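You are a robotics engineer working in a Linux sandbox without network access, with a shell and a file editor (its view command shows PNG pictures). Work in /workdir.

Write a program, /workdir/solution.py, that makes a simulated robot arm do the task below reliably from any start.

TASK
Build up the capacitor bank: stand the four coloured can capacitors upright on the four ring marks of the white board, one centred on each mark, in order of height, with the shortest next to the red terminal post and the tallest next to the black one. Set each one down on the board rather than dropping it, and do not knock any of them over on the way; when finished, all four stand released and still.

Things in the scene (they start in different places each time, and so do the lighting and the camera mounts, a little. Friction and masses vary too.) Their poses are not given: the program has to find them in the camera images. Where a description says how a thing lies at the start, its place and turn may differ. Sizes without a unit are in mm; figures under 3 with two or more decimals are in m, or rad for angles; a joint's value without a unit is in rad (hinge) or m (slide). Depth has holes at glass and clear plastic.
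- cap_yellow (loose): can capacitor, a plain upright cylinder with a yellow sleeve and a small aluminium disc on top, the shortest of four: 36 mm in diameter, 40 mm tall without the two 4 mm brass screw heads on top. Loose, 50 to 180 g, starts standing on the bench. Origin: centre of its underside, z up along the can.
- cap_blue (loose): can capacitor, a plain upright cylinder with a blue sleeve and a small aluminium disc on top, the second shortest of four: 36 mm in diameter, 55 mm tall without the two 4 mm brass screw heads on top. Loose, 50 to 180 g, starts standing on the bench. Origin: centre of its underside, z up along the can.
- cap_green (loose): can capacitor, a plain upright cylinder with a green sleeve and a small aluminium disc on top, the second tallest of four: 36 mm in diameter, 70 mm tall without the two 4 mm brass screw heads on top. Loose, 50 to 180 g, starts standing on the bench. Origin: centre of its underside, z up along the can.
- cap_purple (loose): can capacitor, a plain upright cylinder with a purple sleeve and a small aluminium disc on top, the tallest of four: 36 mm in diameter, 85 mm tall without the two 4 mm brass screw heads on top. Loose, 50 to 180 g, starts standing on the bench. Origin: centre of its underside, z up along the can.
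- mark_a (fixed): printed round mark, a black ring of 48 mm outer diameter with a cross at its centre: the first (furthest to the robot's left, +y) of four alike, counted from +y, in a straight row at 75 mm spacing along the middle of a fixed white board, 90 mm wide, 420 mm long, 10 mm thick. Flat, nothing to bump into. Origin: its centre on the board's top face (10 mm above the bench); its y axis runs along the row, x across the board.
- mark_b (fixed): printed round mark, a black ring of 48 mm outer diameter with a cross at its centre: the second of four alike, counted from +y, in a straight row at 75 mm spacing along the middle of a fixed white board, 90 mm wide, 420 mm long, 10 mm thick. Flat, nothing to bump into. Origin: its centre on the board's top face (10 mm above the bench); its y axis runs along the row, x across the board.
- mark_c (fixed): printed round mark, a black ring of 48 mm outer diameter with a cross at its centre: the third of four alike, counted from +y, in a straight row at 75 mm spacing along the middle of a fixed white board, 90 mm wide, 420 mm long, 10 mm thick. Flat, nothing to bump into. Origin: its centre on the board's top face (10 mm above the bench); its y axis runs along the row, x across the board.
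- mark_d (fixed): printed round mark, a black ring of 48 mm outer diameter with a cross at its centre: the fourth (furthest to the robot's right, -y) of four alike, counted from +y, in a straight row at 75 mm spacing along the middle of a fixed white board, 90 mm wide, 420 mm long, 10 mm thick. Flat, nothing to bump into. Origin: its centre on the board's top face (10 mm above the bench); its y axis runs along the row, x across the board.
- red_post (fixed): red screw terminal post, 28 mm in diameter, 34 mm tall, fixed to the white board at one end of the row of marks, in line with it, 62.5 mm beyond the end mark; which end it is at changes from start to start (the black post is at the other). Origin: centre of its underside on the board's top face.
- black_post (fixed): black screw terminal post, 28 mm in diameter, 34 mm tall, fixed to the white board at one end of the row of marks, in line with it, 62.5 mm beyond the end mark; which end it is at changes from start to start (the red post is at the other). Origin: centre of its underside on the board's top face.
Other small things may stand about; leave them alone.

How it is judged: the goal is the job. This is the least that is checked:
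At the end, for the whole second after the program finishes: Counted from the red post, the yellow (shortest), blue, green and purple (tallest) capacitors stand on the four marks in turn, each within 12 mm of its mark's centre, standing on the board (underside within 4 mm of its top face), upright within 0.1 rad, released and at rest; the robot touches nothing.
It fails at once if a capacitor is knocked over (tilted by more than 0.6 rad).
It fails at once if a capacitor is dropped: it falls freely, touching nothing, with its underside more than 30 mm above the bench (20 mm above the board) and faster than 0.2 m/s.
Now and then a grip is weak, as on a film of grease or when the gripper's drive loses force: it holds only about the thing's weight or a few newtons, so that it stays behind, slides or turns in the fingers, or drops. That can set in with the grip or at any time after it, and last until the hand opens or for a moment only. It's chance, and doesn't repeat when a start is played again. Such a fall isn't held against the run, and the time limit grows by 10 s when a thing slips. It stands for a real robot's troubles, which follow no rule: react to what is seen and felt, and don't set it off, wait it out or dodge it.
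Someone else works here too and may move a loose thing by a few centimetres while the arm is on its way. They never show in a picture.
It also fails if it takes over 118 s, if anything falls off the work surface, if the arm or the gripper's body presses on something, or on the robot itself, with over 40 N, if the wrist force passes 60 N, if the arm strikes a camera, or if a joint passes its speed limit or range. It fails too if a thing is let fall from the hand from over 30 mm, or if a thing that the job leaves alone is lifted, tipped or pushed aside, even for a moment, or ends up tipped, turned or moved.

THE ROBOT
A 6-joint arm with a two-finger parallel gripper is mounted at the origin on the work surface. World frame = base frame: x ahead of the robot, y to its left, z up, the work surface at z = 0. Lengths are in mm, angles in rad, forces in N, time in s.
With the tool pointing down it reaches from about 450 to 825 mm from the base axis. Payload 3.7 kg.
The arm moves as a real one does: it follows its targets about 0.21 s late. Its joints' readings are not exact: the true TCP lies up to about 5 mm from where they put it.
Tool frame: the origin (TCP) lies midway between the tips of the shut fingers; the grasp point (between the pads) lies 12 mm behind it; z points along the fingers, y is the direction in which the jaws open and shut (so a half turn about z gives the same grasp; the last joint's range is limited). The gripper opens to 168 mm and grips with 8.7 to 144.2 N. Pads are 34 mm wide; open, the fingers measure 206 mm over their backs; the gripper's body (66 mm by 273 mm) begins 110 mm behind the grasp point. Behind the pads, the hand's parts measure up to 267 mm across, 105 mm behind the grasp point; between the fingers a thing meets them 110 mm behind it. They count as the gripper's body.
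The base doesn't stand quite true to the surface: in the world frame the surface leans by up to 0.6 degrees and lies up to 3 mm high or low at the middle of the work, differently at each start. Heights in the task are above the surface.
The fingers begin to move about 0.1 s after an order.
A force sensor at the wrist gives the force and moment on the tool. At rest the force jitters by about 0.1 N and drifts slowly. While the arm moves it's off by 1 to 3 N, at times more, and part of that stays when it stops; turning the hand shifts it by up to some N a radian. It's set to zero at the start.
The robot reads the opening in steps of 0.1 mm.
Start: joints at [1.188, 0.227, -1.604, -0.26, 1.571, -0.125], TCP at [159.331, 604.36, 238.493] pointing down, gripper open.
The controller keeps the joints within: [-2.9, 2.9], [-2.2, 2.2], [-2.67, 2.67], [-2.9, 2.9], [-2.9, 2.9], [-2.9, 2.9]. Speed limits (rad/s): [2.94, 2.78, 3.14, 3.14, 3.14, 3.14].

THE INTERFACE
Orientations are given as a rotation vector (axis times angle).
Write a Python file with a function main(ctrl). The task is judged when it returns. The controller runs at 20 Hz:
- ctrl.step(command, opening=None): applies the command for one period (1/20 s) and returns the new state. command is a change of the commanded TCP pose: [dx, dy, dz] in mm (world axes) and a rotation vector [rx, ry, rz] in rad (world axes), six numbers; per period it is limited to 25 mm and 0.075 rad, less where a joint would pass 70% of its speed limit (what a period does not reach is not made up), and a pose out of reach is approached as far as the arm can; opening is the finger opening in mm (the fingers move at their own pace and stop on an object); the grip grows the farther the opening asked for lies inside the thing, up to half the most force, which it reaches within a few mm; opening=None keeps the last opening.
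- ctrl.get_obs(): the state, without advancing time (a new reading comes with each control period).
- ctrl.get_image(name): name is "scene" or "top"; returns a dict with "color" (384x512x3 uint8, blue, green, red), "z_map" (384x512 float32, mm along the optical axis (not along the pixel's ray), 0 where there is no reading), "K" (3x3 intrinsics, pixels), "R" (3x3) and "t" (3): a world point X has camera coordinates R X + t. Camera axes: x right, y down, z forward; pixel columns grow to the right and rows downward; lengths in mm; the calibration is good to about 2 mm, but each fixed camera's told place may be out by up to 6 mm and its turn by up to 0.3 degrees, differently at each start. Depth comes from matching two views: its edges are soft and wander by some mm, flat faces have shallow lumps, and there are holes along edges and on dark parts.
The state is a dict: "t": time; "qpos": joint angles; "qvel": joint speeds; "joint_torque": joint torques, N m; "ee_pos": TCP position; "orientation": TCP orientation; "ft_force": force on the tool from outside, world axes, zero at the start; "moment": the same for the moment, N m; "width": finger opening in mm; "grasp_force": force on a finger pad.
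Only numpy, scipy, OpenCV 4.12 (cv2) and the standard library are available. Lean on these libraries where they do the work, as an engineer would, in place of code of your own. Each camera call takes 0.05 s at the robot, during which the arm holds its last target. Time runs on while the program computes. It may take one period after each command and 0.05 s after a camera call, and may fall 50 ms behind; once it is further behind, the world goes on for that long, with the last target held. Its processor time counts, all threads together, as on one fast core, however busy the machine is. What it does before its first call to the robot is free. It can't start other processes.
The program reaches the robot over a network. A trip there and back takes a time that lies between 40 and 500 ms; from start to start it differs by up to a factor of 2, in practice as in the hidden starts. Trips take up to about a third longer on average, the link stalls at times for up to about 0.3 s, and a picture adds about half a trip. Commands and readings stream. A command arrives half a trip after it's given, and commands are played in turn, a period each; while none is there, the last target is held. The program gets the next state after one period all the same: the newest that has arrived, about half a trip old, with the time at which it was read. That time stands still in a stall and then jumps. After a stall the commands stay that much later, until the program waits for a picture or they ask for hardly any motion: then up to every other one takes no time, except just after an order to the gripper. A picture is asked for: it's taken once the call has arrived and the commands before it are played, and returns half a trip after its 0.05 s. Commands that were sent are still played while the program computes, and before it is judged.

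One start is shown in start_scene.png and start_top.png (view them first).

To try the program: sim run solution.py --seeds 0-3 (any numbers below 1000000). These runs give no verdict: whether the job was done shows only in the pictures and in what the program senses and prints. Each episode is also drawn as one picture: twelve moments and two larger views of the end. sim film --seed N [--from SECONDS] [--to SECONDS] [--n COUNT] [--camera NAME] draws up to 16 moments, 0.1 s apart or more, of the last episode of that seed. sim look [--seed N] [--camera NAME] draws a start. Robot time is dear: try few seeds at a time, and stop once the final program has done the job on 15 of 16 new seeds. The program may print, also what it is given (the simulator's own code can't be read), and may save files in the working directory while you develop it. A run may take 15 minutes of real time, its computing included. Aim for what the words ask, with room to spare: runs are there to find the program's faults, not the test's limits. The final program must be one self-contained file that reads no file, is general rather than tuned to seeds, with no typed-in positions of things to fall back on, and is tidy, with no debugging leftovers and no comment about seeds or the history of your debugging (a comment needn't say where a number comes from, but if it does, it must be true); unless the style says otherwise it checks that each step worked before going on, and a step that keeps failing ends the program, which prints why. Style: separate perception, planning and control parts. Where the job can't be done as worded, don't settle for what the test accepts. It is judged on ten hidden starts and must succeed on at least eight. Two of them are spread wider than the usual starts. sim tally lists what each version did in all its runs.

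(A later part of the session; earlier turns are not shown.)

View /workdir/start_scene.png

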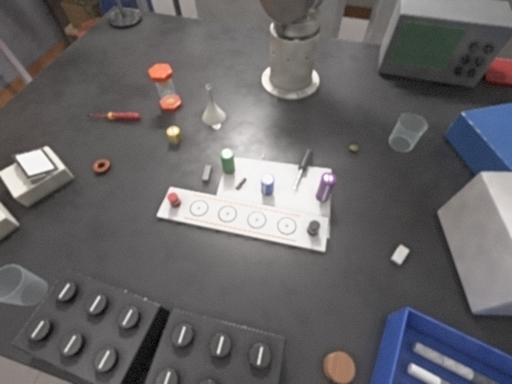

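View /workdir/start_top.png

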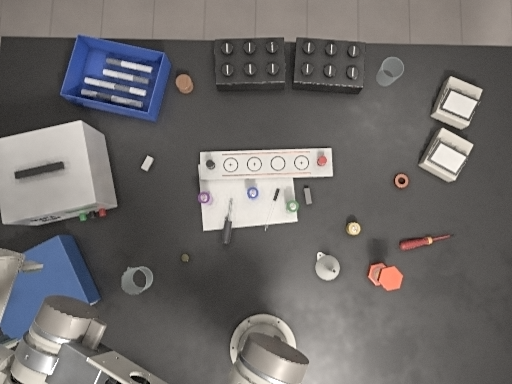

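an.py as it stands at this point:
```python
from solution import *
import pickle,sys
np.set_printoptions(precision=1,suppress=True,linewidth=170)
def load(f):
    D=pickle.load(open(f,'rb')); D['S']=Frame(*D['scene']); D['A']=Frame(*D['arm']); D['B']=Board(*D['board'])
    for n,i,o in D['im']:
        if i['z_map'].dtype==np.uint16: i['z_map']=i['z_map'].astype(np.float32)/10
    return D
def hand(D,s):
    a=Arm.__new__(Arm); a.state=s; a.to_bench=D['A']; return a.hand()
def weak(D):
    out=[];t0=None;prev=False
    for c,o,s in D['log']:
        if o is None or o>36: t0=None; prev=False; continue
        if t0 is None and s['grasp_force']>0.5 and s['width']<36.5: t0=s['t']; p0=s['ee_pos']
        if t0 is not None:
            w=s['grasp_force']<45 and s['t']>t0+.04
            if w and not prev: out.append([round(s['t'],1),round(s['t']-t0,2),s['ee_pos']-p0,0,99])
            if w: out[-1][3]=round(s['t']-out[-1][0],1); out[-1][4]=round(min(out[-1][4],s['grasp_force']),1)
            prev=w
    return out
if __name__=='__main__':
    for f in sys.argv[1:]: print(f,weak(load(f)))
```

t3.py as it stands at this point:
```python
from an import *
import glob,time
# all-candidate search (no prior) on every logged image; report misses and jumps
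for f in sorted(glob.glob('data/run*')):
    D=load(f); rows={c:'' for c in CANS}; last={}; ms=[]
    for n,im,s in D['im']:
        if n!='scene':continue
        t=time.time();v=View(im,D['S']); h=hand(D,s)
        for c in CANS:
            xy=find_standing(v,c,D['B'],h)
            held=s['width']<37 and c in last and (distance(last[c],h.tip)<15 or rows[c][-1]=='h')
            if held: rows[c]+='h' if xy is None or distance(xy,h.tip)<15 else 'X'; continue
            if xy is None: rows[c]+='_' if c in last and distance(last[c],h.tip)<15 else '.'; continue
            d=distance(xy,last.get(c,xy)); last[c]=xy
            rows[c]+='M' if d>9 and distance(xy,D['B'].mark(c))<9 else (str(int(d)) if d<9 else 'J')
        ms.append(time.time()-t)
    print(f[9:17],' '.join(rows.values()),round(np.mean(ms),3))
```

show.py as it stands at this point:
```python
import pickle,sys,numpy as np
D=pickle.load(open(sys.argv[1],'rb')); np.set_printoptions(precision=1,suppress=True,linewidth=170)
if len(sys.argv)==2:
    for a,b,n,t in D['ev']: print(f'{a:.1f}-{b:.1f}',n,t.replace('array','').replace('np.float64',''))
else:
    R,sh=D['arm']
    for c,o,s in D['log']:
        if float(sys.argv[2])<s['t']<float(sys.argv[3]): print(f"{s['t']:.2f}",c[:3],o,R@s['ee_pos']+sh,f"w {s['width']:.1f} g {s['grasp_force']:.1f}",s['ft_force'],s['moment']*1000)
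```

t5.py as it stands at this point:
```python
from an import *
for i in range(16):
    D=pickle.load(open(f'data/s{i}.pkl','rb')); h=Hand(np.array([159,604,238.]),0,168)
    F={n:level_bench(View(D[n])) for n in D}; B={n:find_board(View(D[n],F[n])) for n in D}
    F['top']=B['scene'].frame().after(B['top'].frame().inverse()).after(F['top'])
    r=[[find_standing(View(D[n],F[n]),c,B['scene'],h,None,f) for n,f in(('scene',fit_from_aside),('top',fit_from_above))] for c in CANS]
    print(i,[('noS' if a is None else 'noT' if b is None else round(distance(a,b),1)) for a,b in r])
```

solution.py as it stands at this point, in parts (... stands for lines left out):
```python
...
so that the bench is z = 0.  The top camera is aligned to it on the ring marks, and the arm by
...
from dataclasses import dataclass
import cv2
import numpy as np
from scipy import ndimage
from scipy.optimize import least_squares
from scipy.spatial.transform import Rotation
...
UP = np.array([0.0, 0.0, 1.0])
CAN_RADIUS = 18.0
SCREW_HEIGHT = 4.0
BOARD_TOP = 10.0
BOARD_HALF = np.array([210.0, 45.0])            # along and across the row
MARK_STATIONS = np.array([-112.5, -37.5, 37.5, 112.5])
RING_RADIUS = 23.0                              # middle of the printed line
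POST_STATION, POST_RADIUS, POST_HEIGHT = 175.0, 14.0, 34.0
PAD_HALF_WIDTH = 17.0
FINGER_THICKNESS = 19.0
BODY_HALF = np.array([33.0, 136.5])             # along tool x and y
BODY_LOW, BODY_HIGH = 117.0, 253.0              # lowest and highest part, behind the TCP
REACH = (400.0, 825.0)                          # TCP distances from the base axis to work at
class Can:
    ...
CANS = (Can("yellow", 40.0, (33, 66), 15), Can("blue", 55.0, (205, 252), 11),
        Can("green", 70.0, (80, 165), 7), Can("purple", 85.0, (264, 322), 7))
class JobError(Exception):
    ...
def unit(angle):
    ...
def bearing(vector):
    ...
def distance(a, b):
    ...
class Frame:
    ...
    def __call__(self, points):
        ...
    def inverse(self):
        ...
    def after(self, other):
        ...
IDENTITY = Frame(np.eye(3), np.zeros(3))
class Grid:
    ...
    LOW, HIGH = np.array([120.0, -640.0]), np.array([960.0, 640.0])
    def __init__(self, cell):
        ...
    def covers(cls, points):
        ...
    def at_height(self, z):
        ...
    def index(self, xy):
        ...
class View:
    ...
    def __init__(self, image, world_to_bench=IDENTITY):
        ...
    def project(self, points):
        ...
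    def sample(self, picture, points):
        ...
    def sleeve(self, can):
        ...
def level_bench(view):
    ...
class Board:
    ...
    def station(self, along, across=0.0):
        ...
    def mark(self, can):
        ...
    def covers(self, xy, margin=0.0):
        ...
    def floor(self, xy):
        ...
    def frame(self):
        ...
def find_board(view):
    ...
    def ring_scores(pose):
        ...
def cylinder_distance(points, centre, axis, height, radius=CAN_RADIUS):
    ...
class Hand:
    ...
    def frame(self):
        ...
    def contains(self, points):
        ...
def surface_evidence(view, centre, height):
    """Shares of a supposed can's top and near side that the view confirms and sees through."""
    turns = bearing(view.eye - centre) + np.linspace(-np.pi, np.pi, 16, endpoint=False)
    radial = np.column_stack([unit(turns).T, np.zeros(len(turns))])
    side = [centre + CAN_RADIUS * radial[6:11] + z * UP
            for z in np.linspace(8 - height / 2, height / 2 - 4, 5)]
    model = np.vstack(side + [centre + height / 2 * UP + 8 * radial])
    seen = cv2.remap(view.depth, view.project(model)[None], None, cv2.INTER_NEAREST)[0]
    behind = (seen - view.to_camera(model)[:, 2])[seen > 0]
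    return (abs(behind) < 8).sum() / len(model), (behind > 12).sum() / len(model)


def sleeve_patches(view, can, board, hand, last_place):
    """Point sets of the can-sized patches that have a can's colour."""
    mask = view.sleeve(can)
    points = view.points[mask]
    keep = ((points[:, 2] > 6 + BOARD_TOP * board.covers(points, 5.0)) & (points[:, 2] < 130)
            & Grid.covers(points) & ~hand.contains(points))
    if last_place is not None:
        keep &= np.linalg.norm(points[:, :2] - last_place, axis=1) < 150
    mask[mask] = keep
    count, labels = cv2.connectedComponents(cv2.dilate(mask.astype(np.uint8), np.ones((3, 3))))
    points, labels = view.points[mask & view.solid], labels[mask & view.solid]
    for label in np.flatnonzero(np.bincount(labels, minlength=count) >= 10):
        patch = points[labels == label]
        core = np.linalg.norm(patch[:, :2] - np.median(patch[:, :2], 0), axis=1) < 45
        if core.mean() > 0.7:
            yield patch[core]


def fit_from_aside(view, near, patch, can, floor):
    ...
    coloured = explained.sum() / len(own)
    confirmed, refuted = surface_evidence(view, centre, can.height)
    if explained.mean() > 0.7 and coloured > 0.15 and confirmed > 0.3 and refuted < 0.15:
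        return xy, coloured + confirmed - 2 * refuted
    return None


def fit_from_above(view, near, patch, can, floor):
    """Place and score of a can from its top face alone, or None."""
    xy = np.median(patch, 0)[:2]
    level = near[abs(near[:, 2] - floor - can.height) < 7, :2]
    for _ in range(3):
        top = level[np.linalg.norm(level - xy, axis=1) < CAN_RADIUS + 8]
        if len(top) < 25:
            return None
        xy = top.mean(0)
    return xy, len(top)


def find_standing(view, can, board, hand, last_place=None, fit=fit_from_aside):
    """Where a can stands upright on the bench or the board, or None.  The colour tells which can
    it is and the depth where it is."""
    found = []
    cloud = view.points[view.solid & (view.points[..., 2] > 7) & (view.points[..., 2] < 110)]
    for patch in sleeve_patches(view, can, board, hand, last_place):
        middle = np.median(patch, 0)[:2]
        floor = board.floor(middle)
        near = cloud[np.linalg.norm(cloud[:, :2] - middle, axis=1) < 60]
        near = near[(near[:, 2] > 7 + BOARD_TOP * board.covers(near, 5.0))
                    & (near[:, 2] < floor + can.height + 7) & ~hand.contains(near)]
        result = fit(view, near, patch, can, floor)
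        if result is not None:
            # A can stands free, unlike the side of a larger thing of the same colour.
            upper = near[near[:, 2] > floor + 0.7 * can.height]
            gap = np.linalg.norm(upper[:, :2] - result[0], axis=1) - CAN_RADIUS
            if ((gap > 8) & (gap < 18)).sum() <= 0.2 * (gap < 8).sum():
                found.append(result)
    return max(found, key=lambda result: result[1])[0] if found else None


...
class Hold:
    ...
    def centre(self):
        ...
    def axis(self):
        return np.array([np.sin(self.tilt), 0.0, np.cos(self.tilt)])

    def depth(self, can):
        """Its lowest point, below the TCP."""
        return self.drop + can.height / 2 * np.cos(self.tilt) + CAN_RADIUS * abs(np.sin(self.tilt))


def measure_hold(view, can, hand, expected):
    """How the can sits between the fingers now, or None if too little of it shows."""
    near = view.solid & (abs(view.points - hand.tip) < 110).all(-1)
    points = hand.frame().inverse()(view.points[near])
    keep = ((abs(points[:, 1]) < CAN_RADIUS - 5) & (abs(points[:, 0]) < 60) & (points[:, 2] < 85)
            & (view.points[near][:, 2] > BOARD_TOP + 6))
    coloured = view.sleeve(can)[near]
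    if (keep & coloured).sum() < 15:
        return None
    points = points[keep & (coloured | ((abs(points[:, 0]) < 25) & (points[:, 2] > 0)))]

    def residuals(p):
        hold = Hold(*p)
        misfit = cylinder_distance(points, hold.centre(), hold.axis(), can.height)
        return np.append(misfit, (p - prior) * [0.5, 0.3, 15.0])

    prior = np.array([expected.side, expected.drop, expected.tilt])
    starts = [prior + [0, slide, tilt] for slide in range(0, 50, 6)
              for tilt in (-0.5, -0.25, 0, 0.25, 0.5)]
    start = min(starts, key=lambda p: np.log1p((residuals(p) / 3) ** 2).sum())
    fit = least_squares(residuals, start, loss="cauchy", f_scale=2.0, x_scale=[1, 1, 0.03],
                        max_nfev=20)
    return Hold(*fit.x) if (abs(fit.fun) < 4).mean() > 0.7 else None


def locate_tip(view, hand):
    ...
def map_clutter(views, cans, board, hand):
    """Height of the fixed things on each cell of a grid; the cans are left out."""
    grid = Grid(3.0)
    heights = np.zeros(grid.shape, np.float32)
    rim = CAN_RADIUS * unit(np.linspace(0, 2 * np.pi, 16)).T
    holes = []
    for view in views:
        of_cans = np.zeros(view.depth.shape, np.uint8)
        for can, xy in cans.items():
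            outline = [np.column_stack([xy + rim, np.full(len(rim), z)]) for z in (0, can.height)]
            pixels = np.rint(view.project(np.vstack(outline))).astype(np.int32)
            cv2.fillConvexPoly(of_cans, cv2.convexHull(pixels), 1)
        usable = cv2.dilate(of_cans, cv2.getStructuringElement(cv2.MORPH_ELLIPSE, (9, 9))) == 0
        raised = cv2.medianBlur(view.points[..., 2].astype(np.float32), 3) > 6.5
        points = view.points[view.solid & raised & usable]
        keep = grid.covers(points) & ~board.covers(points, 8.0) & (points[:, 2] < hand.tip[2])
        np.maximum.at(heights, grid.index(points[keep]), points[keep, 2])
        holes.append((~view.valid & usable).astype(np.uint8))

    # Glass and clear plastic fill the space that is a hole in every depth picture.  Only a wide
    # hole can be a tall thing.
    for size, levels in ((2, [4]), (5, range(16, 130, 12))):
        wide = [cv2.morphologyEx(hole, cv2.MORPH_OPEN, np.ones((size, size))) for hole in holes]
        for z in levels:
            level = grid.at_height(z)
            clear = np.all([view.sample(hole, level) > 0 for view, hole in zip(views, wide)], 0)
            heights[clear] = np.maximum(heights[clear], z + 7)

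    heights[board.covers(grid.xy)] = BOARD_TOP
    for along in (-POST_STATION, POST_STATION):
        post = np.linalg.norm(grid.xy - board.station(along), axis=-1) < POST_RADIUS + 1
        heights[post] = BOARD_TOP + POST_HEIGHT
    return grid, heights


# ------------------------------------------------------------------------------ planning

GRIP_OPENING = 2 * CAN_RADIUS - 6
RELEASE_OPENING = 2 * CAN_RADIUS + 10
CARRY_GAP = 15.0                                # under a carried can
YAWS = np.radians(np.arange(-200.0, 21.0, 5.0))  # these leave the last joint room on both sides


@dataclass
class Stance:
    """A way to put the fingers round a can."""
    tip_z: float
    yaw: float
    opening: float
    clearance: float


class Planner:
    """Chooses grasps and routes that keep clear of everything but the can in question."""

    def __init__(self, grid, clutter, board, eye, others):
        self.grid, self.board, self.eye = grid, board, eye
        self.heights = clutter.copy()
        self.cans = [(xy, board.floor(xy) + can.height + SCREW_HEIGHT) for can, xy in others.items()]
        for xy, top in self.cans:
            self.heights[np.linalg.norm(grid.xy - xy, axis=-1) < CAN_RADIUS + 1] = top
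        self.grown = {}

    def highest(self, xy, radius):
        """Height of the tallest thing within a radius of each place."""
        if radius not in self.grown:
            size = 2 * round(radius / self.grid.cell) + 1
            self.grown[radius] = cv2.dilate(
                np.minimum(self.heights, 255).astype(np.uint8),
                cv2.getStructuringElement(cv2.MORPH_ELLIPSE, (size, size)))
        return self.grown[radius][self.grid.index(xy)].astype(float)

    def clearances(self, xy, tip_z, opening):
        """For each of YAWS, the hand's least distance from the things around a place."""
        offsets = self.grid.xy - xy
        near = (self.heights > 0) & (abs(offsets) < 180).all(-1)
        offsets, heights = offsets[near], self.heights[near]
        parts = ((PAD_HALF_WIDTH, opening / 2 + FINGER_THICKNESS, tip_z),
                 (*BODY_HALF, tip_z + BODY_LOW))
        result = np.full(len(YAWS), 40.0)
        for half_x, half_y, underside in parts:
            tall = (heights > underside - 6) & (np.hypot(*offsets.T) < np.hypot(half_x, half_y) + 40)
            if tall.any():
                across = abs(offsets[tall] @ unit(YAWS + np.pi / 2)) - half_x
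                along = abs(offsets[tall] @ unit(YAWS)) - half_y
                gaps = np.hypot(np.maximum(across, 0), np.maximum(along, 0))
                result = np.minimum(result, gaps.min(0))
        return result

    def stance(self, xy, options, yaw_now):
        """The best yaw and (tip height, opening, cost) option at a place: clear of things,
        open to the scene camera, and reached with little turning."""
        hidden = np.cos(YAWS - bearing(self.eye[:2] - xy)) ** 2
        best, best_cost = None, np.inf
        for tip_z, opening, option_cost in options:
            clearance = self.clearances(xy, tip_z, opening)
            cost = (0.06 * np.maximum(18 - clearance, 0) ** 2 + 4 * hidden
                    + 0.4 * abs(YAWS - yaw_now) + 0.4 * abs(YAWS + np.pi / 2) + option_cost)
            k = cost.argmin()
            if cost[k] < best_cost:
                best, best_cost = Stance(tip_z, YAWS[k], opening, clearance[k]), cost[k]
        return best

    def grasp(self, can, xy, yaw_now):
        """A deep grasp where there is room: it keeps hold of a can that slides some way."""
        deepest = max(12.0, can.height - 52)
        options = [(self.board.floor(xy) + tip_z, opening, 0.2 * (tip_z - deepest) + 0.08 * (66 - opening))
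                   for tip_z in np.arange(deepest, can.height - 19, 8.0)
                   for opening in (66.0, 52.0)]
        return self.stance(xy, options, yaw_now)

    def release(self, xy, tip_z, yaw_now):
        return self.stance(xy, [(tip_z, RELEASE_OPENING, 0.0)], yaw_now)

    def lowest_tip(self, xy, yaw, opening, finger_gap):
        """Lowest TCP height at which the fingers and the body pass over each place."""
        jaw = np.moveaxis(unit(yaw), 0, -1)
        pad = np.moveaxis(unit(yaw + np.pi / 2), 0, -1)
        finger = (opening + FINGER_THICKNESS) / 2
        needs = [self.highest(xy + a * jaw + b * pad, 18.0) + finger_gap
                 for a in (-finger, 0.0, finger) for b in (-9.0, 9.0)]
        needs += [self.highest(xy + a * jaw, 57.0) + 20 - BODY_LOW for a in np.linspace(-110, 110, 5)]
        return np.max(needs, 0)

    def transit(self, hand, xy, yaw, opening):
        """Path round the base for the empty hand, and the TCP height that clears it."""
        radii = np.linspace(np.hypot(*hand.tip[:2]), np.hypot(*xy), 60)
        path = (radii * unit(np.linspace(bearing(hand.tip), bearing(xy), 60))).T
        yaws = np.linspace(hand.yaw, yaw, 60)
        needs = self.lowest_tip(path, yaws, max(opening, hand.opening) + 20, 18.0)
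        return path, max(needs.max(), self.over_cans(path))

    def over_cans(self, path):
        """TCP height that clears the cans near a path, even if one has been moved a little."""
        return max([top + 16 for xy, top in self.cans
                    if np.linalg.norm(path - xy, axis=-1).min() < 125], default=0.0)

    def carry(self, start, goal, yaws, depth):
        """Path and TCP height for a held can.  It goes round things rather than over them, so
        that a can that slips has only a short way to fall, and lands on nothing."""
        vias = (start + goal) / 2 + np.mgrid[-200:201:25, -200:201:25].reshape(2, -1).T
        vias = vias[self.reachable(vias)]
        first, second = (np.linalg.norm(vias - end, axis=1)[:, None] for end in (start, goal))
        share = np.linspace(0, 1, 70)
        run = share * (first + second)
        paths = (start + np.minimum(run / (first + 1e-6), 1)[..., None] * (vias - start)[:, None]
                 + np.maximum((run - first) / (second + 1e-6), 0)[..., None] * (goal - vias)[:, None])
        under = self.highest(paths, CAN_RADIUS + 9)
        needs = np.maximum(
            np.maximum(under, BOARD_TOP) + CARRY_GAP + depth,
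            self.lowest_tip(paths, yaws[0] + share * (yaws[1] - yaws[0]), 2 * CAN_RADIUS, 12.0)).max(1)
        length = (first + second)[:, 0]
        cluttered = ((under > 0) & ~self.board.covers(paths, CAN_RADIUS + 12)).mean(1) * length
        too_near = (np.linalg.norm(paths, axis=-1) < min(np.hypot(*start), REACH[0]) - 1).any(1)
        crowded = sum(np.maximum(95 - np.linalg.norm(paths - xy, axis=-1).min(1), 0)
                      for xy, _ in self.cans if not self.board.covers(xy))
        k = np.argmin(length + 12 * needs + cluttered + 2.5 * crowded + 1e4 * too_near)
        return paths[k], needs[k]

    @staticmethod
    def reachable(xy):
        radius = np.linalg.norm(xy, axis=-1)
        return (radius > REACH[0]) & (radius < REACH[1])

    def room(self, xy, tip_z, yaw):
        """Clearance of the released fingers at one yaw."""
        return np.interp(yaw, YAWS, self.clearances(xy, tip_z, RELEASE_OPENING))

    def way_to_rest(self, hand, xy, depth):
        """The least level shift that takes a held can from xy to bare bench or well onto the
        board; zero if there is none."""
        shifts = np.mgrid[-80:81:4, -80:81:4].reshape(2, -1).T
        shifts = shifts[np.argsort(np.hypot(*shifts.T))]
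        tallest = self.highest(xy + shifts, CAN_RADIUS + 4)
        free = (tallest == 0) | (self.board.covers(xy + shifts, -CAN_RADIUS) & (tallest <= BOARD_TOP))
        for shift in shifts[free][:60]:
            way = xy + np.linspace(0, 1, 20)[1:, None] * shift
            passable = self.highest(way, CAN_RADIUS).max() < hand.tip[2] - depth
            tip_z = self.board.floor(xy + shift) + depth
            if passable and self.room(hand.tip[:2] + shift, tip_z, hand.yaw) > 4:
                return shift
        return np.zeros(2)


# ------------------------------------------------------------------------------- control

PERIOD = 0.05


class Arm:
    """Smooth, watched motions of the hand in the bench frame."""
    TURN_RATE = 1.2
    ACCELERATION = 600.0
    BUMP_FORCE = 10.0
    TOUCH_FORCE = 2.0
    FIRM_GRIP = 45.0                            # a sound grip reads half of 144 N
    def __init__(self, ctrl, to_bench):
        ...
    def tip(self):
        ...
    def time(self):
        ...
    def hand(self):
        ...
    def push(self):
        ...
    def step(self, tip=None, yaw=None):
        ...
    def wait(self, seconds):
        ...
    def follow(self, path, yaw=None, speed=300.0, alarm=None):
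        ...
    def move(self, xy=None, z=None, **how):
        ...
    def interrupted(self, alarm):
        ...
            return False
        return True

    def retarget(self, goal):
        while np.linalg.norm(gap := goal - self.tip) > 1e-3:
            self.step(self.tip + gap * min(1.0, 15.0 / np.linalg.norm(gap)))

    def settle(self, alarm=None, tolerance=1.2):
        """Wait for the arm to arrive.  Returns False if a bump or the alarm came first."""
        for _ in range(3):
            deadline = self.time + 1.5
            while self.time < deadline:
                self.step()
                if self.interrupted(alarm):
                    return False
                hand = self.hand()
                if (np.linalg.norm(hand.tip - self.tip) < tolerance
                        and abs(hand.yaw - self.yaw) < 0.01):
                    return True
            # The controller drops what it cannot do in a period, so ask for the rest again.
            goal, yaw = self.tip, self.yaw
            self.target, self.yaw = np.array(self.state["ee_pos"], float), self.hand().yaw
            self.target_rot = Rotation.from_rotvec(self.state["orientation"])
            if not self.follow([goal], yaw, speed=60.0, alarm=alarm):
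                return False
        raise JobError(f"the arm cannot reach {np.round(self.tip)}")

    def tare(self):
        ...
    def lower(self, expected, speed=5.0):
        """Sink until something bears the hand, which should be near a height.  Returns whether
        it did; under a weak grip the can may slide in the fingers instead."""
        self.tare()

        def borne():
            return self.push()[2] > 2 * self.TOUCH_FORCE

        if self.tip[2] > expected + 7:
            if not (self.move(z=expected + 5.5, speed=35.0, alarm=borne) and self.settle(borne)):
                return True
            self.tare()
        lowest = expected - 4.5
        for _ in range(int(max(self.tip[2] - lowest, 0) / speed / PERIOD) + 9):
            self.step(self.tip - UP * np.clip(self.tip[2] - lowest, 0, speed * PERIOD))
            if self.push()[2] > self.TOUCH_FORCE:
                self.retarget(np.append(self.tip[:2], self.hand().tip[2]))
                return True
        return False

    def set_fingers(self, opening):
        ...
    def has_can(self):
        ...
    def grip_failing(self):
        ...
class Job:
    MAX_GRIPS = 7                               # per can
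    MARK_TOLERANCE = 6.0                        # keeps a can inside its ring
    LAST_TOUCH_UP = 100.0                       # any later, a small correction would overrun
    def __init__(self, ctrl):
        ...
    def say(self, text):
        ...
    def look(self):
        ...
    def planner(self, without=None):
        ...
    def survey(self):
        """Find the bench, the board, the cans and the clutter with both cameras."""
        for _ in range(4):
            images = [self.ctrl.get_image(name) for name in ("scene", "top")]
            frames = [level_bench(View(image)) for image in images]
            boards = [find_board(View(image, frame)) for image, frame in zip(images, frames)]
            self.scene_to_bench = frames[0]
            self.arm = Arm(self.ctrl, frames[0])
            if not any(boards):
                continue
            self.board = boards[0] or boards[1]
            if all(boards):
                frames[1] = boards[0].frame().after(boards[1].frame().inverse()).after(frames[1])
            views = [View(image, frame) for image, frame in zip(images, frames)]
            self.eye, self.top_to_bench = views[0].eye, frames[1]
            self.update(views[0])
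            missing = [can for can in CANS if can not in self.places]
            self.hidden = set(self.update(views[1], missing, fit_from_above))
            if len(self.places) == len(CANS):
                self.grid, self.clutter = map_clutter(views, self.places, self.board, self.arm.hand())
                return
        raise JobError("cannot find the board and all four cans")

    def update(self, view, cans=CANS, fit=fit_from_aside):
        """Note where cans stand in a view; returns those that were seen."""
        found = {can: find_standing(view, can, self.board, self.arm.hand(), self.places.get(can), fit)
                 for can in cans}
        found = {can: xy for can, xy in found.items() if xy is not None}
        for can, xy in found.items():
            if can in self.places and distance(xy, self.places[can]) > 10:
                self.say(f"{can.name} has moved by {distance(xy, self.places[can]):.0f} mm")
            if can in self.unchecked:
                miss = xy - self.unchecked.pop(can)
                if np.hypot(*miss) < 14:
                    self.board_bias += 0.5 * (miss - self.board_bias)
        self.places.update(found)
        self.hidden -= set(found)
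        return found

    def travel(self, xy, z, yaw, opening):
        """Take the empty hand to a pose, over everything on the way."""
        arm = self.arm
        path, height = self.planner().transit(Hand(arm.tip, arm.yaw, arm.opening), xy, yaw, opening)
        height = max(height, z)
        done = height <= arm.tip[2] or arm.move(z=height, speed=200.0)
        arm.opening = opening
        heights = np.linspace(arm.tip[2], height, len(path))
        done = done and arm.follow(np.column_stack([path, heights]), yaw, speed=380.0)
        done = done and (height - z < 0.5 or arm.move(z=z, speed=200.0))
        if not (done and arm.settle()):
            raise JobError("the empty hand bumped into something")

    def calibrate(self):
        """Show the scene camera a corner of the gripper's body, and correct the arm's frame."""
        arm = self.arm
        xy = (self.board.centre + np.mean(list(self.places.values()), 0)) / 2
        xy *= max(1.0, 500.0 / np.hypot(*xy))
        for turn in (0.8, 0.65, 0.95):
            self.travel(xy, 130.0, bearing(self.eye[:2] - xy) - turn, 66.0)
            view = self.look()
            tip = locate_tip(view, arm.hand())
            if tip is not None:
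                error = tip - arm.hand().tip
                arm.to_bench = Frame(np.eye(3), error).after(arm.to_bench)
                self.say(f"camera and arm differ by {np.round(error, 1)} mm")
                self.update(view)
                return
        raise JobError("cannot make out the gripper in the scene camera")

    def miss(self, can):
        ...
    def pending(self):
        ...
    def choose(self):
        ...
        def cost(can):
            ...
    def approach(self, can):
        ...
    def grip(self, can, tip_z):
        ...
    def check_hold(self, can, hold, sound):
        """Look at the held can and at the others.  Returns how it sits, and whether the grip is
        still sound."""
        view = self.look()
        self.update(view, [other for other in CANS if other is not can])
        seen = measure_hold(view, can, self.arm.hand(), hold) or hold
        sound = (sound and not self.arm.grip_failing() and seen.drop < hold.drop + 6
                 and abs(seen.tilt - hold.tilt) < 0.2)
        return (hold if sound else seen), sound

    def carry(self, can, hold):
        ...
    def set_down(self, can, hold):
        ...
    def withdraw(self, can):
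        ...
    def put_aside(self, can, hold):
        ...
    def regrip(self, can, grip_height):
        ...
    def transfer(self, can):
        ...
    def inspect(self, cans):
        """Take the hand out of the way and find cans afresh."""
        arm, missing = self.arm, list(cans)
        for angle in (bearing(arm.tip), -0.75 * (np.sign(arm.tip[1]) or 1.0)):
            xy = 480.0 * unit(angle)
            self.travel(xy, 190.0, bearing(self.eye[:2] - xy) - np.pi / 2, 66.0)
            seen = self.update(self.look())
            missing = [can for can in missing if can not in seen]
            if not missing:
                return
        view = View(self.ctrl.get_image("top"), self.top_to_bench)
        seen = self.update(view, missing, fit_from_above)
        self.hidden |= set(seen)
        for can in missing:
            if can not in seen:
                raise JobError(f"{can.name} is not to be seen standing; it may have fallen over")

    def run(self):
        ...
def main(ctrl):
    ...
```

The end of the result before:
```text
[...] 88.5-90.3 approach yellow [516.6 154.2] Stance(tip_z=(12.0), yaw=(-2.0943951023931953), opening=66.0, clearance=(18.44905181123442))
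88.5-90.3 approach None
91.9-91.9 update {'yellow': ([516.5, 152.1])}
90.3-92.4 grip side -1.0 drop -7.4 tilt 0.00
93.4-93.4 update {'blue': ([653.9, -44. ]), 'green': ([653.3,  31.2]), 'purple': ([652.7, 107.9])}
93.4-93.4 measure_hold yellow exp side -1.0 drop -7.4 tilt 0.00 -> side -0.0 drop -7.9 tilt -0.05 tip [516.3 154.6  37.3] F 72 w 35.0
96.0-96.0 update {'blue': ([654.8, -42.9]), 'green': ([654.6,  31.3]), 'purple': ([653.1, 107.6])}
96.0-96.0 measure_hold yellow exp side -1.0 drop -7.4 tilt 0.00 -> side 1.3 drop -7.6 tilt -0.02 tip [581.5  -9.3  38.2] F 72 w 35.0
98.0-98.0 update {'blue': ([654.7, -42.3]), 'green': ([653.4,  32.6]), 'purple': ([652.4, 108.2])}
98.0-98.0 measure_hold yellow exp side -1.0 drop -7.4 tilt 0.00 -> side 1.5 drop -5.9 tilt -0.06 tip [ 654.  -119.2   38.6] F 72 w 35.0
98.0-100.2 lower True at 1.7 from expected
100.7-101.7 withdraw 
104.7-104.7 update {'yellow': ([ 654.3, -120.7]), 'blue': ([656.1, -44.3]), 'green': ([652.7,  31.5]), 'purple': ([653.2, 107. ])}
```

```bash
cd /workdir; python3 - <<'E'
from an import *
import glob
for f in sorted(glob.glob('data/run*')):
    D=load(f); L=D['log']
    free=[np.linalg.norm(s['ft_force']) for c,o,s in L if s['width']>50]
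    carry=[np.linalg.norm(s['ft_force']) for c,o,s in L if s['width']<37 and np.hypot(*c[:2])>1]
    q=np.array([s['qpos'] for c,o,s in L]); m=[t for a,b,n,t in D['ev'] if n=='measure_hold']
    print(f[9:17],'free %.1f carry %.1f'%(max(free),max(carry)),'q3 %.2f q4 %.2f q6 %.2f %.2f'%(q[:,2].min(),q[:,3].min(),q[:,5].min(),q[:,5].max()),'None',sum('None' in t for t in m),'/',len(m),[(w[1],w[4]) for w in weak(D) if w[4]>0.1])
E
python3 - <<'E'
s=open('solution.py').read()
def rep(a,b):
    global s
    assert s.count(a)==1,(s.count(a),a); s=s.replace(a,b)
def between(a,b,new):
    global s
    i=s.index(a); j=s.index(b,i); s=s[:i]+new+s[j:]
between("    seen = cv2.remap(view.depth","def sleeve_patches",'''    u, v = np.clip(np.rint(view.project(model)).astype(int), 0, np.array(view.depth.shape[::-1]) - 1).T
    off = cylinder_distance(view.points[v, u], centre, UP, height)
    behind = view.depth[v, u] - view.to_camera(model)[:, 2]
    return (abs(off) < 5).mean(), ((behind > 10) & (off > 7)).mean()


''')
between("def fit_from_above","def find_standing",'''def fit_from_above(view, near, patch, can, floor):
    """Place and score of a can from its top face alone, or None if too little of that shows."""
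    xy = np.median(patch, 0)[:2]
    level = near[abs(near[:, 2] - floor - can.height) < 7, :2]
    pixel = view.to_camera(np.append(xy, floor + can.height))[2] / view.K[0, 0]
    for _ in range(3):
        top = level[np.linalg.norm(level - xy, axis=1) < CAN_RADIUS + 8]
        if len(top) < 20:
            return None
        xy = top.mean(0)
    # The soft edge takes about a pixel and a half off the radius.
    share = len(top) / (np.pi * (CAN_RADIUS / pixel - 1.5) ** 2)
    return (xy, min(share, 1.0)) if share > 0.65 else None


''')
rep("def find_standing(view, can, board, hand, last_place=None, fit=fit_from_aside):","def find_standing(view, can, board, hand, last_place=None, overhead=False):")
rep("        result = fit(view, near, patch, can, floor)\n",'''        steep = overhead or distance(middle, view.eye) < 0.25 * view.eye[2]
        result = (fit_from_above if steep else fit_from_aside)(view, near, patch, can, floor)
''')
between("    def update(self","        found = {can: xy for",'''    def update(self, view, cans=CANS, overhead=False):
        """Note where cans stand in a view; returns those that were seen."""
        hand = self.arm.hand()
        found = {can: find_standing(view, can, self.board, hand, self.places.get(can), overhead)
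                 for can in cans}
''')
s=s.replace("missing, fit_from_above)","missing, overhead=True)")
rep("np.arange(-200.0, 21.0, 5.0))  # these leave the last joint room on both sides","np.arange(-190.0, 11.0, 5.0))  # within the last joint's range at any place")
rep("FIRM_GRIP = 45.0","FIRM_GRIP = 60.0")
rep("speed=35.0, alarm=borne","speed=22.0, alarm=borne")
rep("        xy *= max(1.0, 500.0 / np.hypot(*xy))\n","        xy = np.clip(np.hypot(*xy), 500.0, 560.0) * unit(bearing(xy))\n")
rep('''        cluttered = ((under > 0) & ~self.board.covers(paths, CAN_RADIUS + 12)).mean(1) * length
''','''        over_things = (under > 0) & ~self.board.covers(paths, CAN_RADIUS + 12)
        over_edge = self.board.covers(paths, CAN_RADIUS) & ~self.board.covers(paths, -5.0)
        uneven = (over_things | over_edge).mean(1) * length
''')
rep("12 * needs + cluttered","12 * needs + uneven")
between("    def travel(","    def calibrate",'''    def travel(self, xy, z, yaw, opening):
        """Take the empty hand to a pose, over everything on the way; higher after a bump."""
        arm = self.arm
        for extra in (0.0, 30.0):
            path, height = self.planner().transit(Hand(arm.tip, arm.yaw, arm.opening), xy, yaw, opening)
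            height = max(height, z) + extra
            done = height <= arm.tip[2] or arm.move(z=height, speed=200.0)
            arm.opening = opening
            heights = np.linspace(arm.tip[2], height, len(path))
            if (done and arm.follow(np.column_stack([path, heights]), yaw, speed=380.0)
                    and arm.move(z=z, speed=200.0) and arm.settle()):
                return
            self.say("the empty hand felt a bump")
            arm.wait(0.5)
            arm.tare()
        raise JobError("the way of the empty hand is blocked")

''')
between("    def settle(","            # The controller drops",'''    def settle(self, alarm=None):
        """Wait for the arm to arrive.  Returns False if a bump or the alarm came first."""
        for _ in range(3):
            start = self.time
            while self.time < start + 1.8:
                self.step()
                if self.interrupted(alarm):
                    return False
                hand, tolerance = self.hand(), 1.0 + 0.7 * (self.time - start)
                if (np.linalg.norm(hand.tip - self.tip) < tolerance
                        and abs(hand.yaw - self.yaw) < 0.01 * tolerance):
                    return True
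''')
open('solution.py','w').write(s)
E
sed -i "s/None,f) for n,f in(('scene',fit_from_aside),('top',fit_from_above))/None,f) for n,f in(('scene',False),('top',True))/" t5.py; python3 t5.py; python3 t3.py
cat > x_far.txt <<'E'
Board.mark=lambda b,can: b.station(MARK_STATIONS[CANS.index(can)],np.sign(unit(b.angle+np.pi/2)[0])*80.)
E
python3 mkdev.py x_far.txt; sim run dev.py --seeds 12 | tee last.txt;  python3 show.py $(grep -o 'data/run.*pkl' last.txt) | grep -v -e 'carry bot'| cut -c1-170 | tail -50
```

```text
16939669 free 3.8 carry 3.5 q3 -2.53 q4 -1.16 q6 -1.23 1.09 None 0 / 12 []
16994703 free 3.8 carry 2.8 q3 -2.56 q4 -1.25 q6 -1.18 1.53 None 0 / 12 []
17002807 free 3.2 carry 2.8 q3 -2.50 q4 -1.23 q6 -1.40 1.11 None 0 / 13 [(0.2, 7.0)]
17059318 free 4.9 carry 3.7 q3 -2.48 q4 -1.20 q6 -1.54 0.50 None 0 / 12 [(0.31, 11.8)]
17060955 free 4.5 carry 3.2 q3 -2.57 q4 -1.26 q6 -1.45 0.63 None 0 / 14 [(0.2, 8.4), (0.55, 9.3)]
17117051 free 3.8 carry 4.0 q3 -2.50 q4 -1.13 q6 -1.63 1.15 None 0 / 13 [(0.24, 18.0), (0.2, 3.4)]
17290756 free 3.9 carry 2.6 q3 -2.55 q4 -1.23 q6 -1.57 0.66 None 0 / 12 []
17292884 free 3.3 carry 3.2 q3 -2.51 q4 -1.12 q6 -1.59 0.89 None 5 / 12 []
17294812 free 4.5 carry 2.7 q3 -2.28 q4 -1.12 q6 -1.52 0.67 None 0 / 12 []
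17296295 free 3.2 carry 2.9 q3 -2.57 q4 -1.32 q6 -1.35 0.55 None 0 / 13 [(0.75, 32.5)]
17606940 free 3.6 carry 4.0 q3 -2.40 q4 -1.17 q6 -1.36 1.14 None 0 / 23 [(0.24, 28.8), (0.24, 3.9), (0.65, 10.3)]
0 [1.8, 0.2, 3.4, 4.8]
1 [2.3, 5.2, 2.7, 3.9]
2 [7.1, 6.4, 1.5, 5.8]
3 [1.0, 7.5, 2.3, 1.9]
4 [0.8, 2.9, 3.7, 4.1]
5 [0.9, 4.0, 1.3, 2.4]
6 [4.0, 4.3, 2.9, 'noT']
7 ['noT', 2.2, 4.2, 5.0]
8 [0.7, 4.0, 5.4, 4.7]
9 [2.2, 1.0, 3.6, 3.9]
10 [2.8, 8.5, 6.1, 5.0]
11 [0.4, 2.4, 1.8, 2.5]
12 [7.8, 4.1, 1.8, 'noT']
13 [4.9, 6.2, 5.3, 4.3]
14 [8.3, 4.4, 2.0, 1.9]
15 [1.7, 3.8, 1.3, 2.8]
16939669 0.10hhhM001110110111100 0....221001.2....11hhhM 000000.00hhhM1100000001 00000000001100hhhM00000 0.052
16994703 0J01hhhM100001101110000 0.10111100..11hhhM11110 001000.11hhhM110.100121 0.001101000....1110hhhM 0.055
17002807 01.......1121112...0011hhhM 0.1.021.2011100012hhhM00012 0011000111.30hhhM0010001000 0.01h100hhhM000.10000000000 0.041
17059318 0J11hhM1111001000000010100 0.002122hhhM11101021100010 01....1001010h110hhhM01001 0.1000...1101010111.10hhhM 0.042
17060955 0011hhhM01100000000001000000122 0.....20100.00000100012..01hhhM 02211110111.01h100h100hhhM100.0 011100001hhhM00000000010.1011.1 0.048
17117051 011110111hhhM00000010100121 01100000101110hhXM000110221 0000hhhM00..0010.1010101100 0..0...1111.1011.11h312hhhM 0.054
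17290756 0J021001210100hhhM10000 0001010010000111001hhhM 0122hhhM1000200..010..1 0.010..01hhhM001.101..1 0.054
17292884 000000111hhhM101.1201.01 01111010.1100210001hhhM1 0.11hhhM00011000.0000110 0......010..01hhhM010000 0.048
17294812 010111010J3J01110000hhhM 0.....JJ0000.02hhhM11011 0111210000hhhM0100000000 0..00hhhM021000000100001 0.054
17296295 0J1211.01hhhM100100.1110.0 00110201011.12h00hhhM100.0 010010.220000111001000hhhM 0.10hhhM000000110000000000 0.055
17606940 01110111111210000100J00000110011001100100hhJ312hhhM 0102011001100002101.011hhJ0hhhM0000110.012000112102 0.10010001.........000001110..00hhJ0hhhM00111000111 0.01h10hhJ0h10h00hhhM010010101100000001010100010001 0.048
seed 12: ran (79.48 s, 1.04 s of it while the program computed)
  peaks (forces smoothed over 0.04 s; joint_speed as a share of its limit): {'wrist_N': 23.33, 'joint_speed': 0.45}
  printed:
      6.0 s  camera and arm differ by [-1.7  1.3 -0.7] mm
     10.7 s  purple is not held soundly
     24.8 s  purple set down on its mark
     42.0 s  green set down on its mark
     57.4 s  blue set down on its mark
     74.5 s  yellow set down on its mark
     78.0 s  done; mm from the marks: yellow 3.1, blue 1.3, green 4.1, purple 4.0
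    data/run_17751049.pkl
seed 12 drawn, picture: /workdir/pics/film_31_12.png
1 run
20.1-20.1 update {'yellow': ([ 336.3, -345.1]), 'blue': ([ 459.5, -179.6])}
20.1-20.1 measure_hold purple exp side -0.0 drop -9.1 tilt 0.00 -> None tip [734.3 237.2  72.5] F 72 w 35.0
20.1-23.5 lower True at 1.5 from expected
23.8-24.8 withdraw 
27.9-27.9 update {'yellow': ([ 336.6, -346.5]), 'blue': ([ 459.4, -178.7]), 'green': ([349.1, 276.6]), 'purple': ([737.3, 239.2])}
24.9-27.9 approach green [349.1 276.6] Stance(tip_z=(18.0), yaw=(-1.7453292519943295), opening=66.0, clearance=(40.0))
30.2-30.2 update {'green': ([349.2, 277.1])}
27.9-30.8 grip side 0.1 drop -16.4 tilt 0.00
30.8-30.8 release [737.9 162.6] Stance(tip_z=(28.562481426352484), yaw=(-1.5707963267948966), opening=46.0, clearance=(16.397642096369964))
31.8-31.8 update {'yellow': ([ 335.4, -344.8]), 'blue': ([ 460.4, -179.9]), 'purple': ([738.1, 238.4])}
31.8-31.8 measure_hold green exp side 0.1 drop -16.4 tilt 0.00 -> side -1.0 drop -17.9 tilt -0.02 tip [348.7 276.3  43.1] F 72 w 35.0
31.8-31.8 release [737.9 162.6] Stance(tip_z=(28.562481426352484), yaw=(-1.5707963267948966), opening=46.0, clearance=(16.397642096369964))
35.0-35.0 update {'yellow': ([ 335.6, -345.4]), 'blue': ([ 461. , -179.6]), 'purple': ([738.1, 238.5])}
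35.0-35.0 measure_hold green exp side 0.1 drop -16.4 tilt 0.00 -> side -1.7 drop -17.6 tilt 0.00 tip [582.8 174.   44.4] F 72 w 35.0
35.0-35.0 release [737.9 162.6] Stance(tip_z=(28.562481426352484), yaw=(-1.5707963267948966), opening=46.0, clearance=(16.397642096369964))
37.4-37.4 update {'yellow': ([ 336.7, -346.3]), 'blue': ([ 461.6, -180. ])}
37.4-37.4 measure_hold green exp side 0.1 drop -16.4 tilt 0.00 -> None tip [736.5 161.9  44.7] F 72 w 35.0
37.4-40.5 lower True at 0.1 from expected
40.8-42.0 withdraw 
45.3-45.3 update {'blue': ([ 459.7, -179.2]), 'green': ([740.6, 162.6]), 'purple': ([737.8, 238.7])}
42.0-45.3 approach blue [ 459.7 -179.2] Stance(tip_z=(12.0), yaw=(-0.9599310885968813), opening=66.0, clearance=(23.33242486383965))
47.3-47.3 update {'blue': ([ 460.5, -179.3])}
45.3-47.9 grip side -0.4 drop -15.0 tilt 0.00
47.9-47.9 release [741.6  87.7] Stance(tip_z=(22.545549615605204), yaw=(-0.7853981633974483), opening=46.0, clearance=(18.43946893000418))
48.9-48.9 update {'green': ([740.4, 162.7]), 'purple': ([738.4, 238.6])}
48.9-48.9 measure_hold blue exp side -0.4 drop -15.0 tilt 0.00 -> side -1.1 drop -16.0 tilt -0.04 tip [ 459.4 -178.8   37.2] F 72 w 35.0
48.9-48.9 release [741.6  87.7] Stance(tip_z=(22.545549615605204), yaw=(-0.7853981633974483), opening=46.0, clearance=(18.43946893000418))
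51.6-51.6 update {'yellow': ([ 334.5, -341.3]), 'green': ([741.7, 163.1]), 'purple': ([738.1, 239.5])}
51.6-51.6 measure_hold blue exp side -0.4 drop -15.0 tilt 0.00 -> side -0.1 drop -15.1 tilt -0.05 tip [596.4 -32.2  38.4] F 72 w 35.0
51.6-51.6 release [741.6  87.7] Stance(tip_z=(22.545549615605204), yaw=(-0.8726646259971648), opening=46.0, clearance=(16.889108200338594))
54.0-54.0 update {'yellow': ([ 335.7, -343.5]), 'green': ([741.1, 163.1]), 'purple': ([737.3, 238.4])}
54.0-54.0 measure_hold blue exp side -0.4 drop -15.0 tilt 0.00 -> None tip [738.6  86.6  38.7] F 72 w 35.0
54.0-56.0 lower True at 5.2 from expected
56.4-57.4 withdraw 
61.1-61.1 update {'yellow': ([ 336.3, -345.7]), 'blue': ([743.8,  88.5]), 'green': ([740.8, 162.8]), 'purple': ([738. , 238.3])}
57.4-61.1 approach yellow [ 336.3 -345.7] Stance(tip_z=(12.0), yaw=(-1.0471975511965976), opening=66.0, clearance=(18.242941112353407))
62.7-62.7 update {'yellow': ([ 336.1, -343.7])}
61.1-63.3 grip side -0.8 drop -7.4 tilt 0.00
63.3-63.3 release [745.4  12.8] Stance(tip_z=(22.578443995233016), yaw=(-0.6981317007977318), opening=46.0, clearance=(17.184975856899506))
64.4-64.4 update {'blue': ([743.2,  88.8]), 'green': ([741.1, 163.3]), 'purple': ([737.8, 238.9])}
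64.4-64.4 measure_hold yellow exp side -0.8 drop -7.4 tilt 0.00 -> side -0.4 drop -8.9 tilt 0.07 tip [ 336.1 -345.    37.2] F 72 w 35.0
64.4-64.4 release [745.4  12.8] Stance(tip_z=(22.578443995233016), yaw=(-0.6981317007977318), opening=46.0, clearance=(17.184975856899506))
69.3-69.3 update {'blue': ([743.3,  88.3]), 'green': ([741.5, 163.1]), 'purple': ([737.5, 239. ])}
69.3-69.3 measure_hold yellow exp side -0.8 drop -7.4 tilt 0.00 -> side -2.3 drop -7.0 tilt 0.07 tip [ 739.1 -112.3   38.4] F 72 w 35.0
69.3-69.3 release [745.4  12.8] Stance(tip_z=(22.578443995233016), yaw=(-0.6981317007977318), opening=46.0, clearance=(17.184975856899506))
71.2-71.2 update {'blue': ([743.7,  88.8]), 'green': ([740.4, 163. ]), 'purple': ([737.3, 238. ])}
71.2-71.2 measure_hold yellow exp side -0.8 drop -7.4 tilt 0.00 -> side -0.1 drop -6.2 tilt -0.02 tip [741.   10.1  38.3] F 72 w 35.0
71.2-73.3 lower True at 5.1 from expected
73.6-74.5 withdraw 
78.0-78.0 update {'yellow': ([743.1,  10.7]), 'blue': ([743. ,  87.7]), 'green': ([741.9, 162.7]), 'purple': ([737.8, 238.9])}
```

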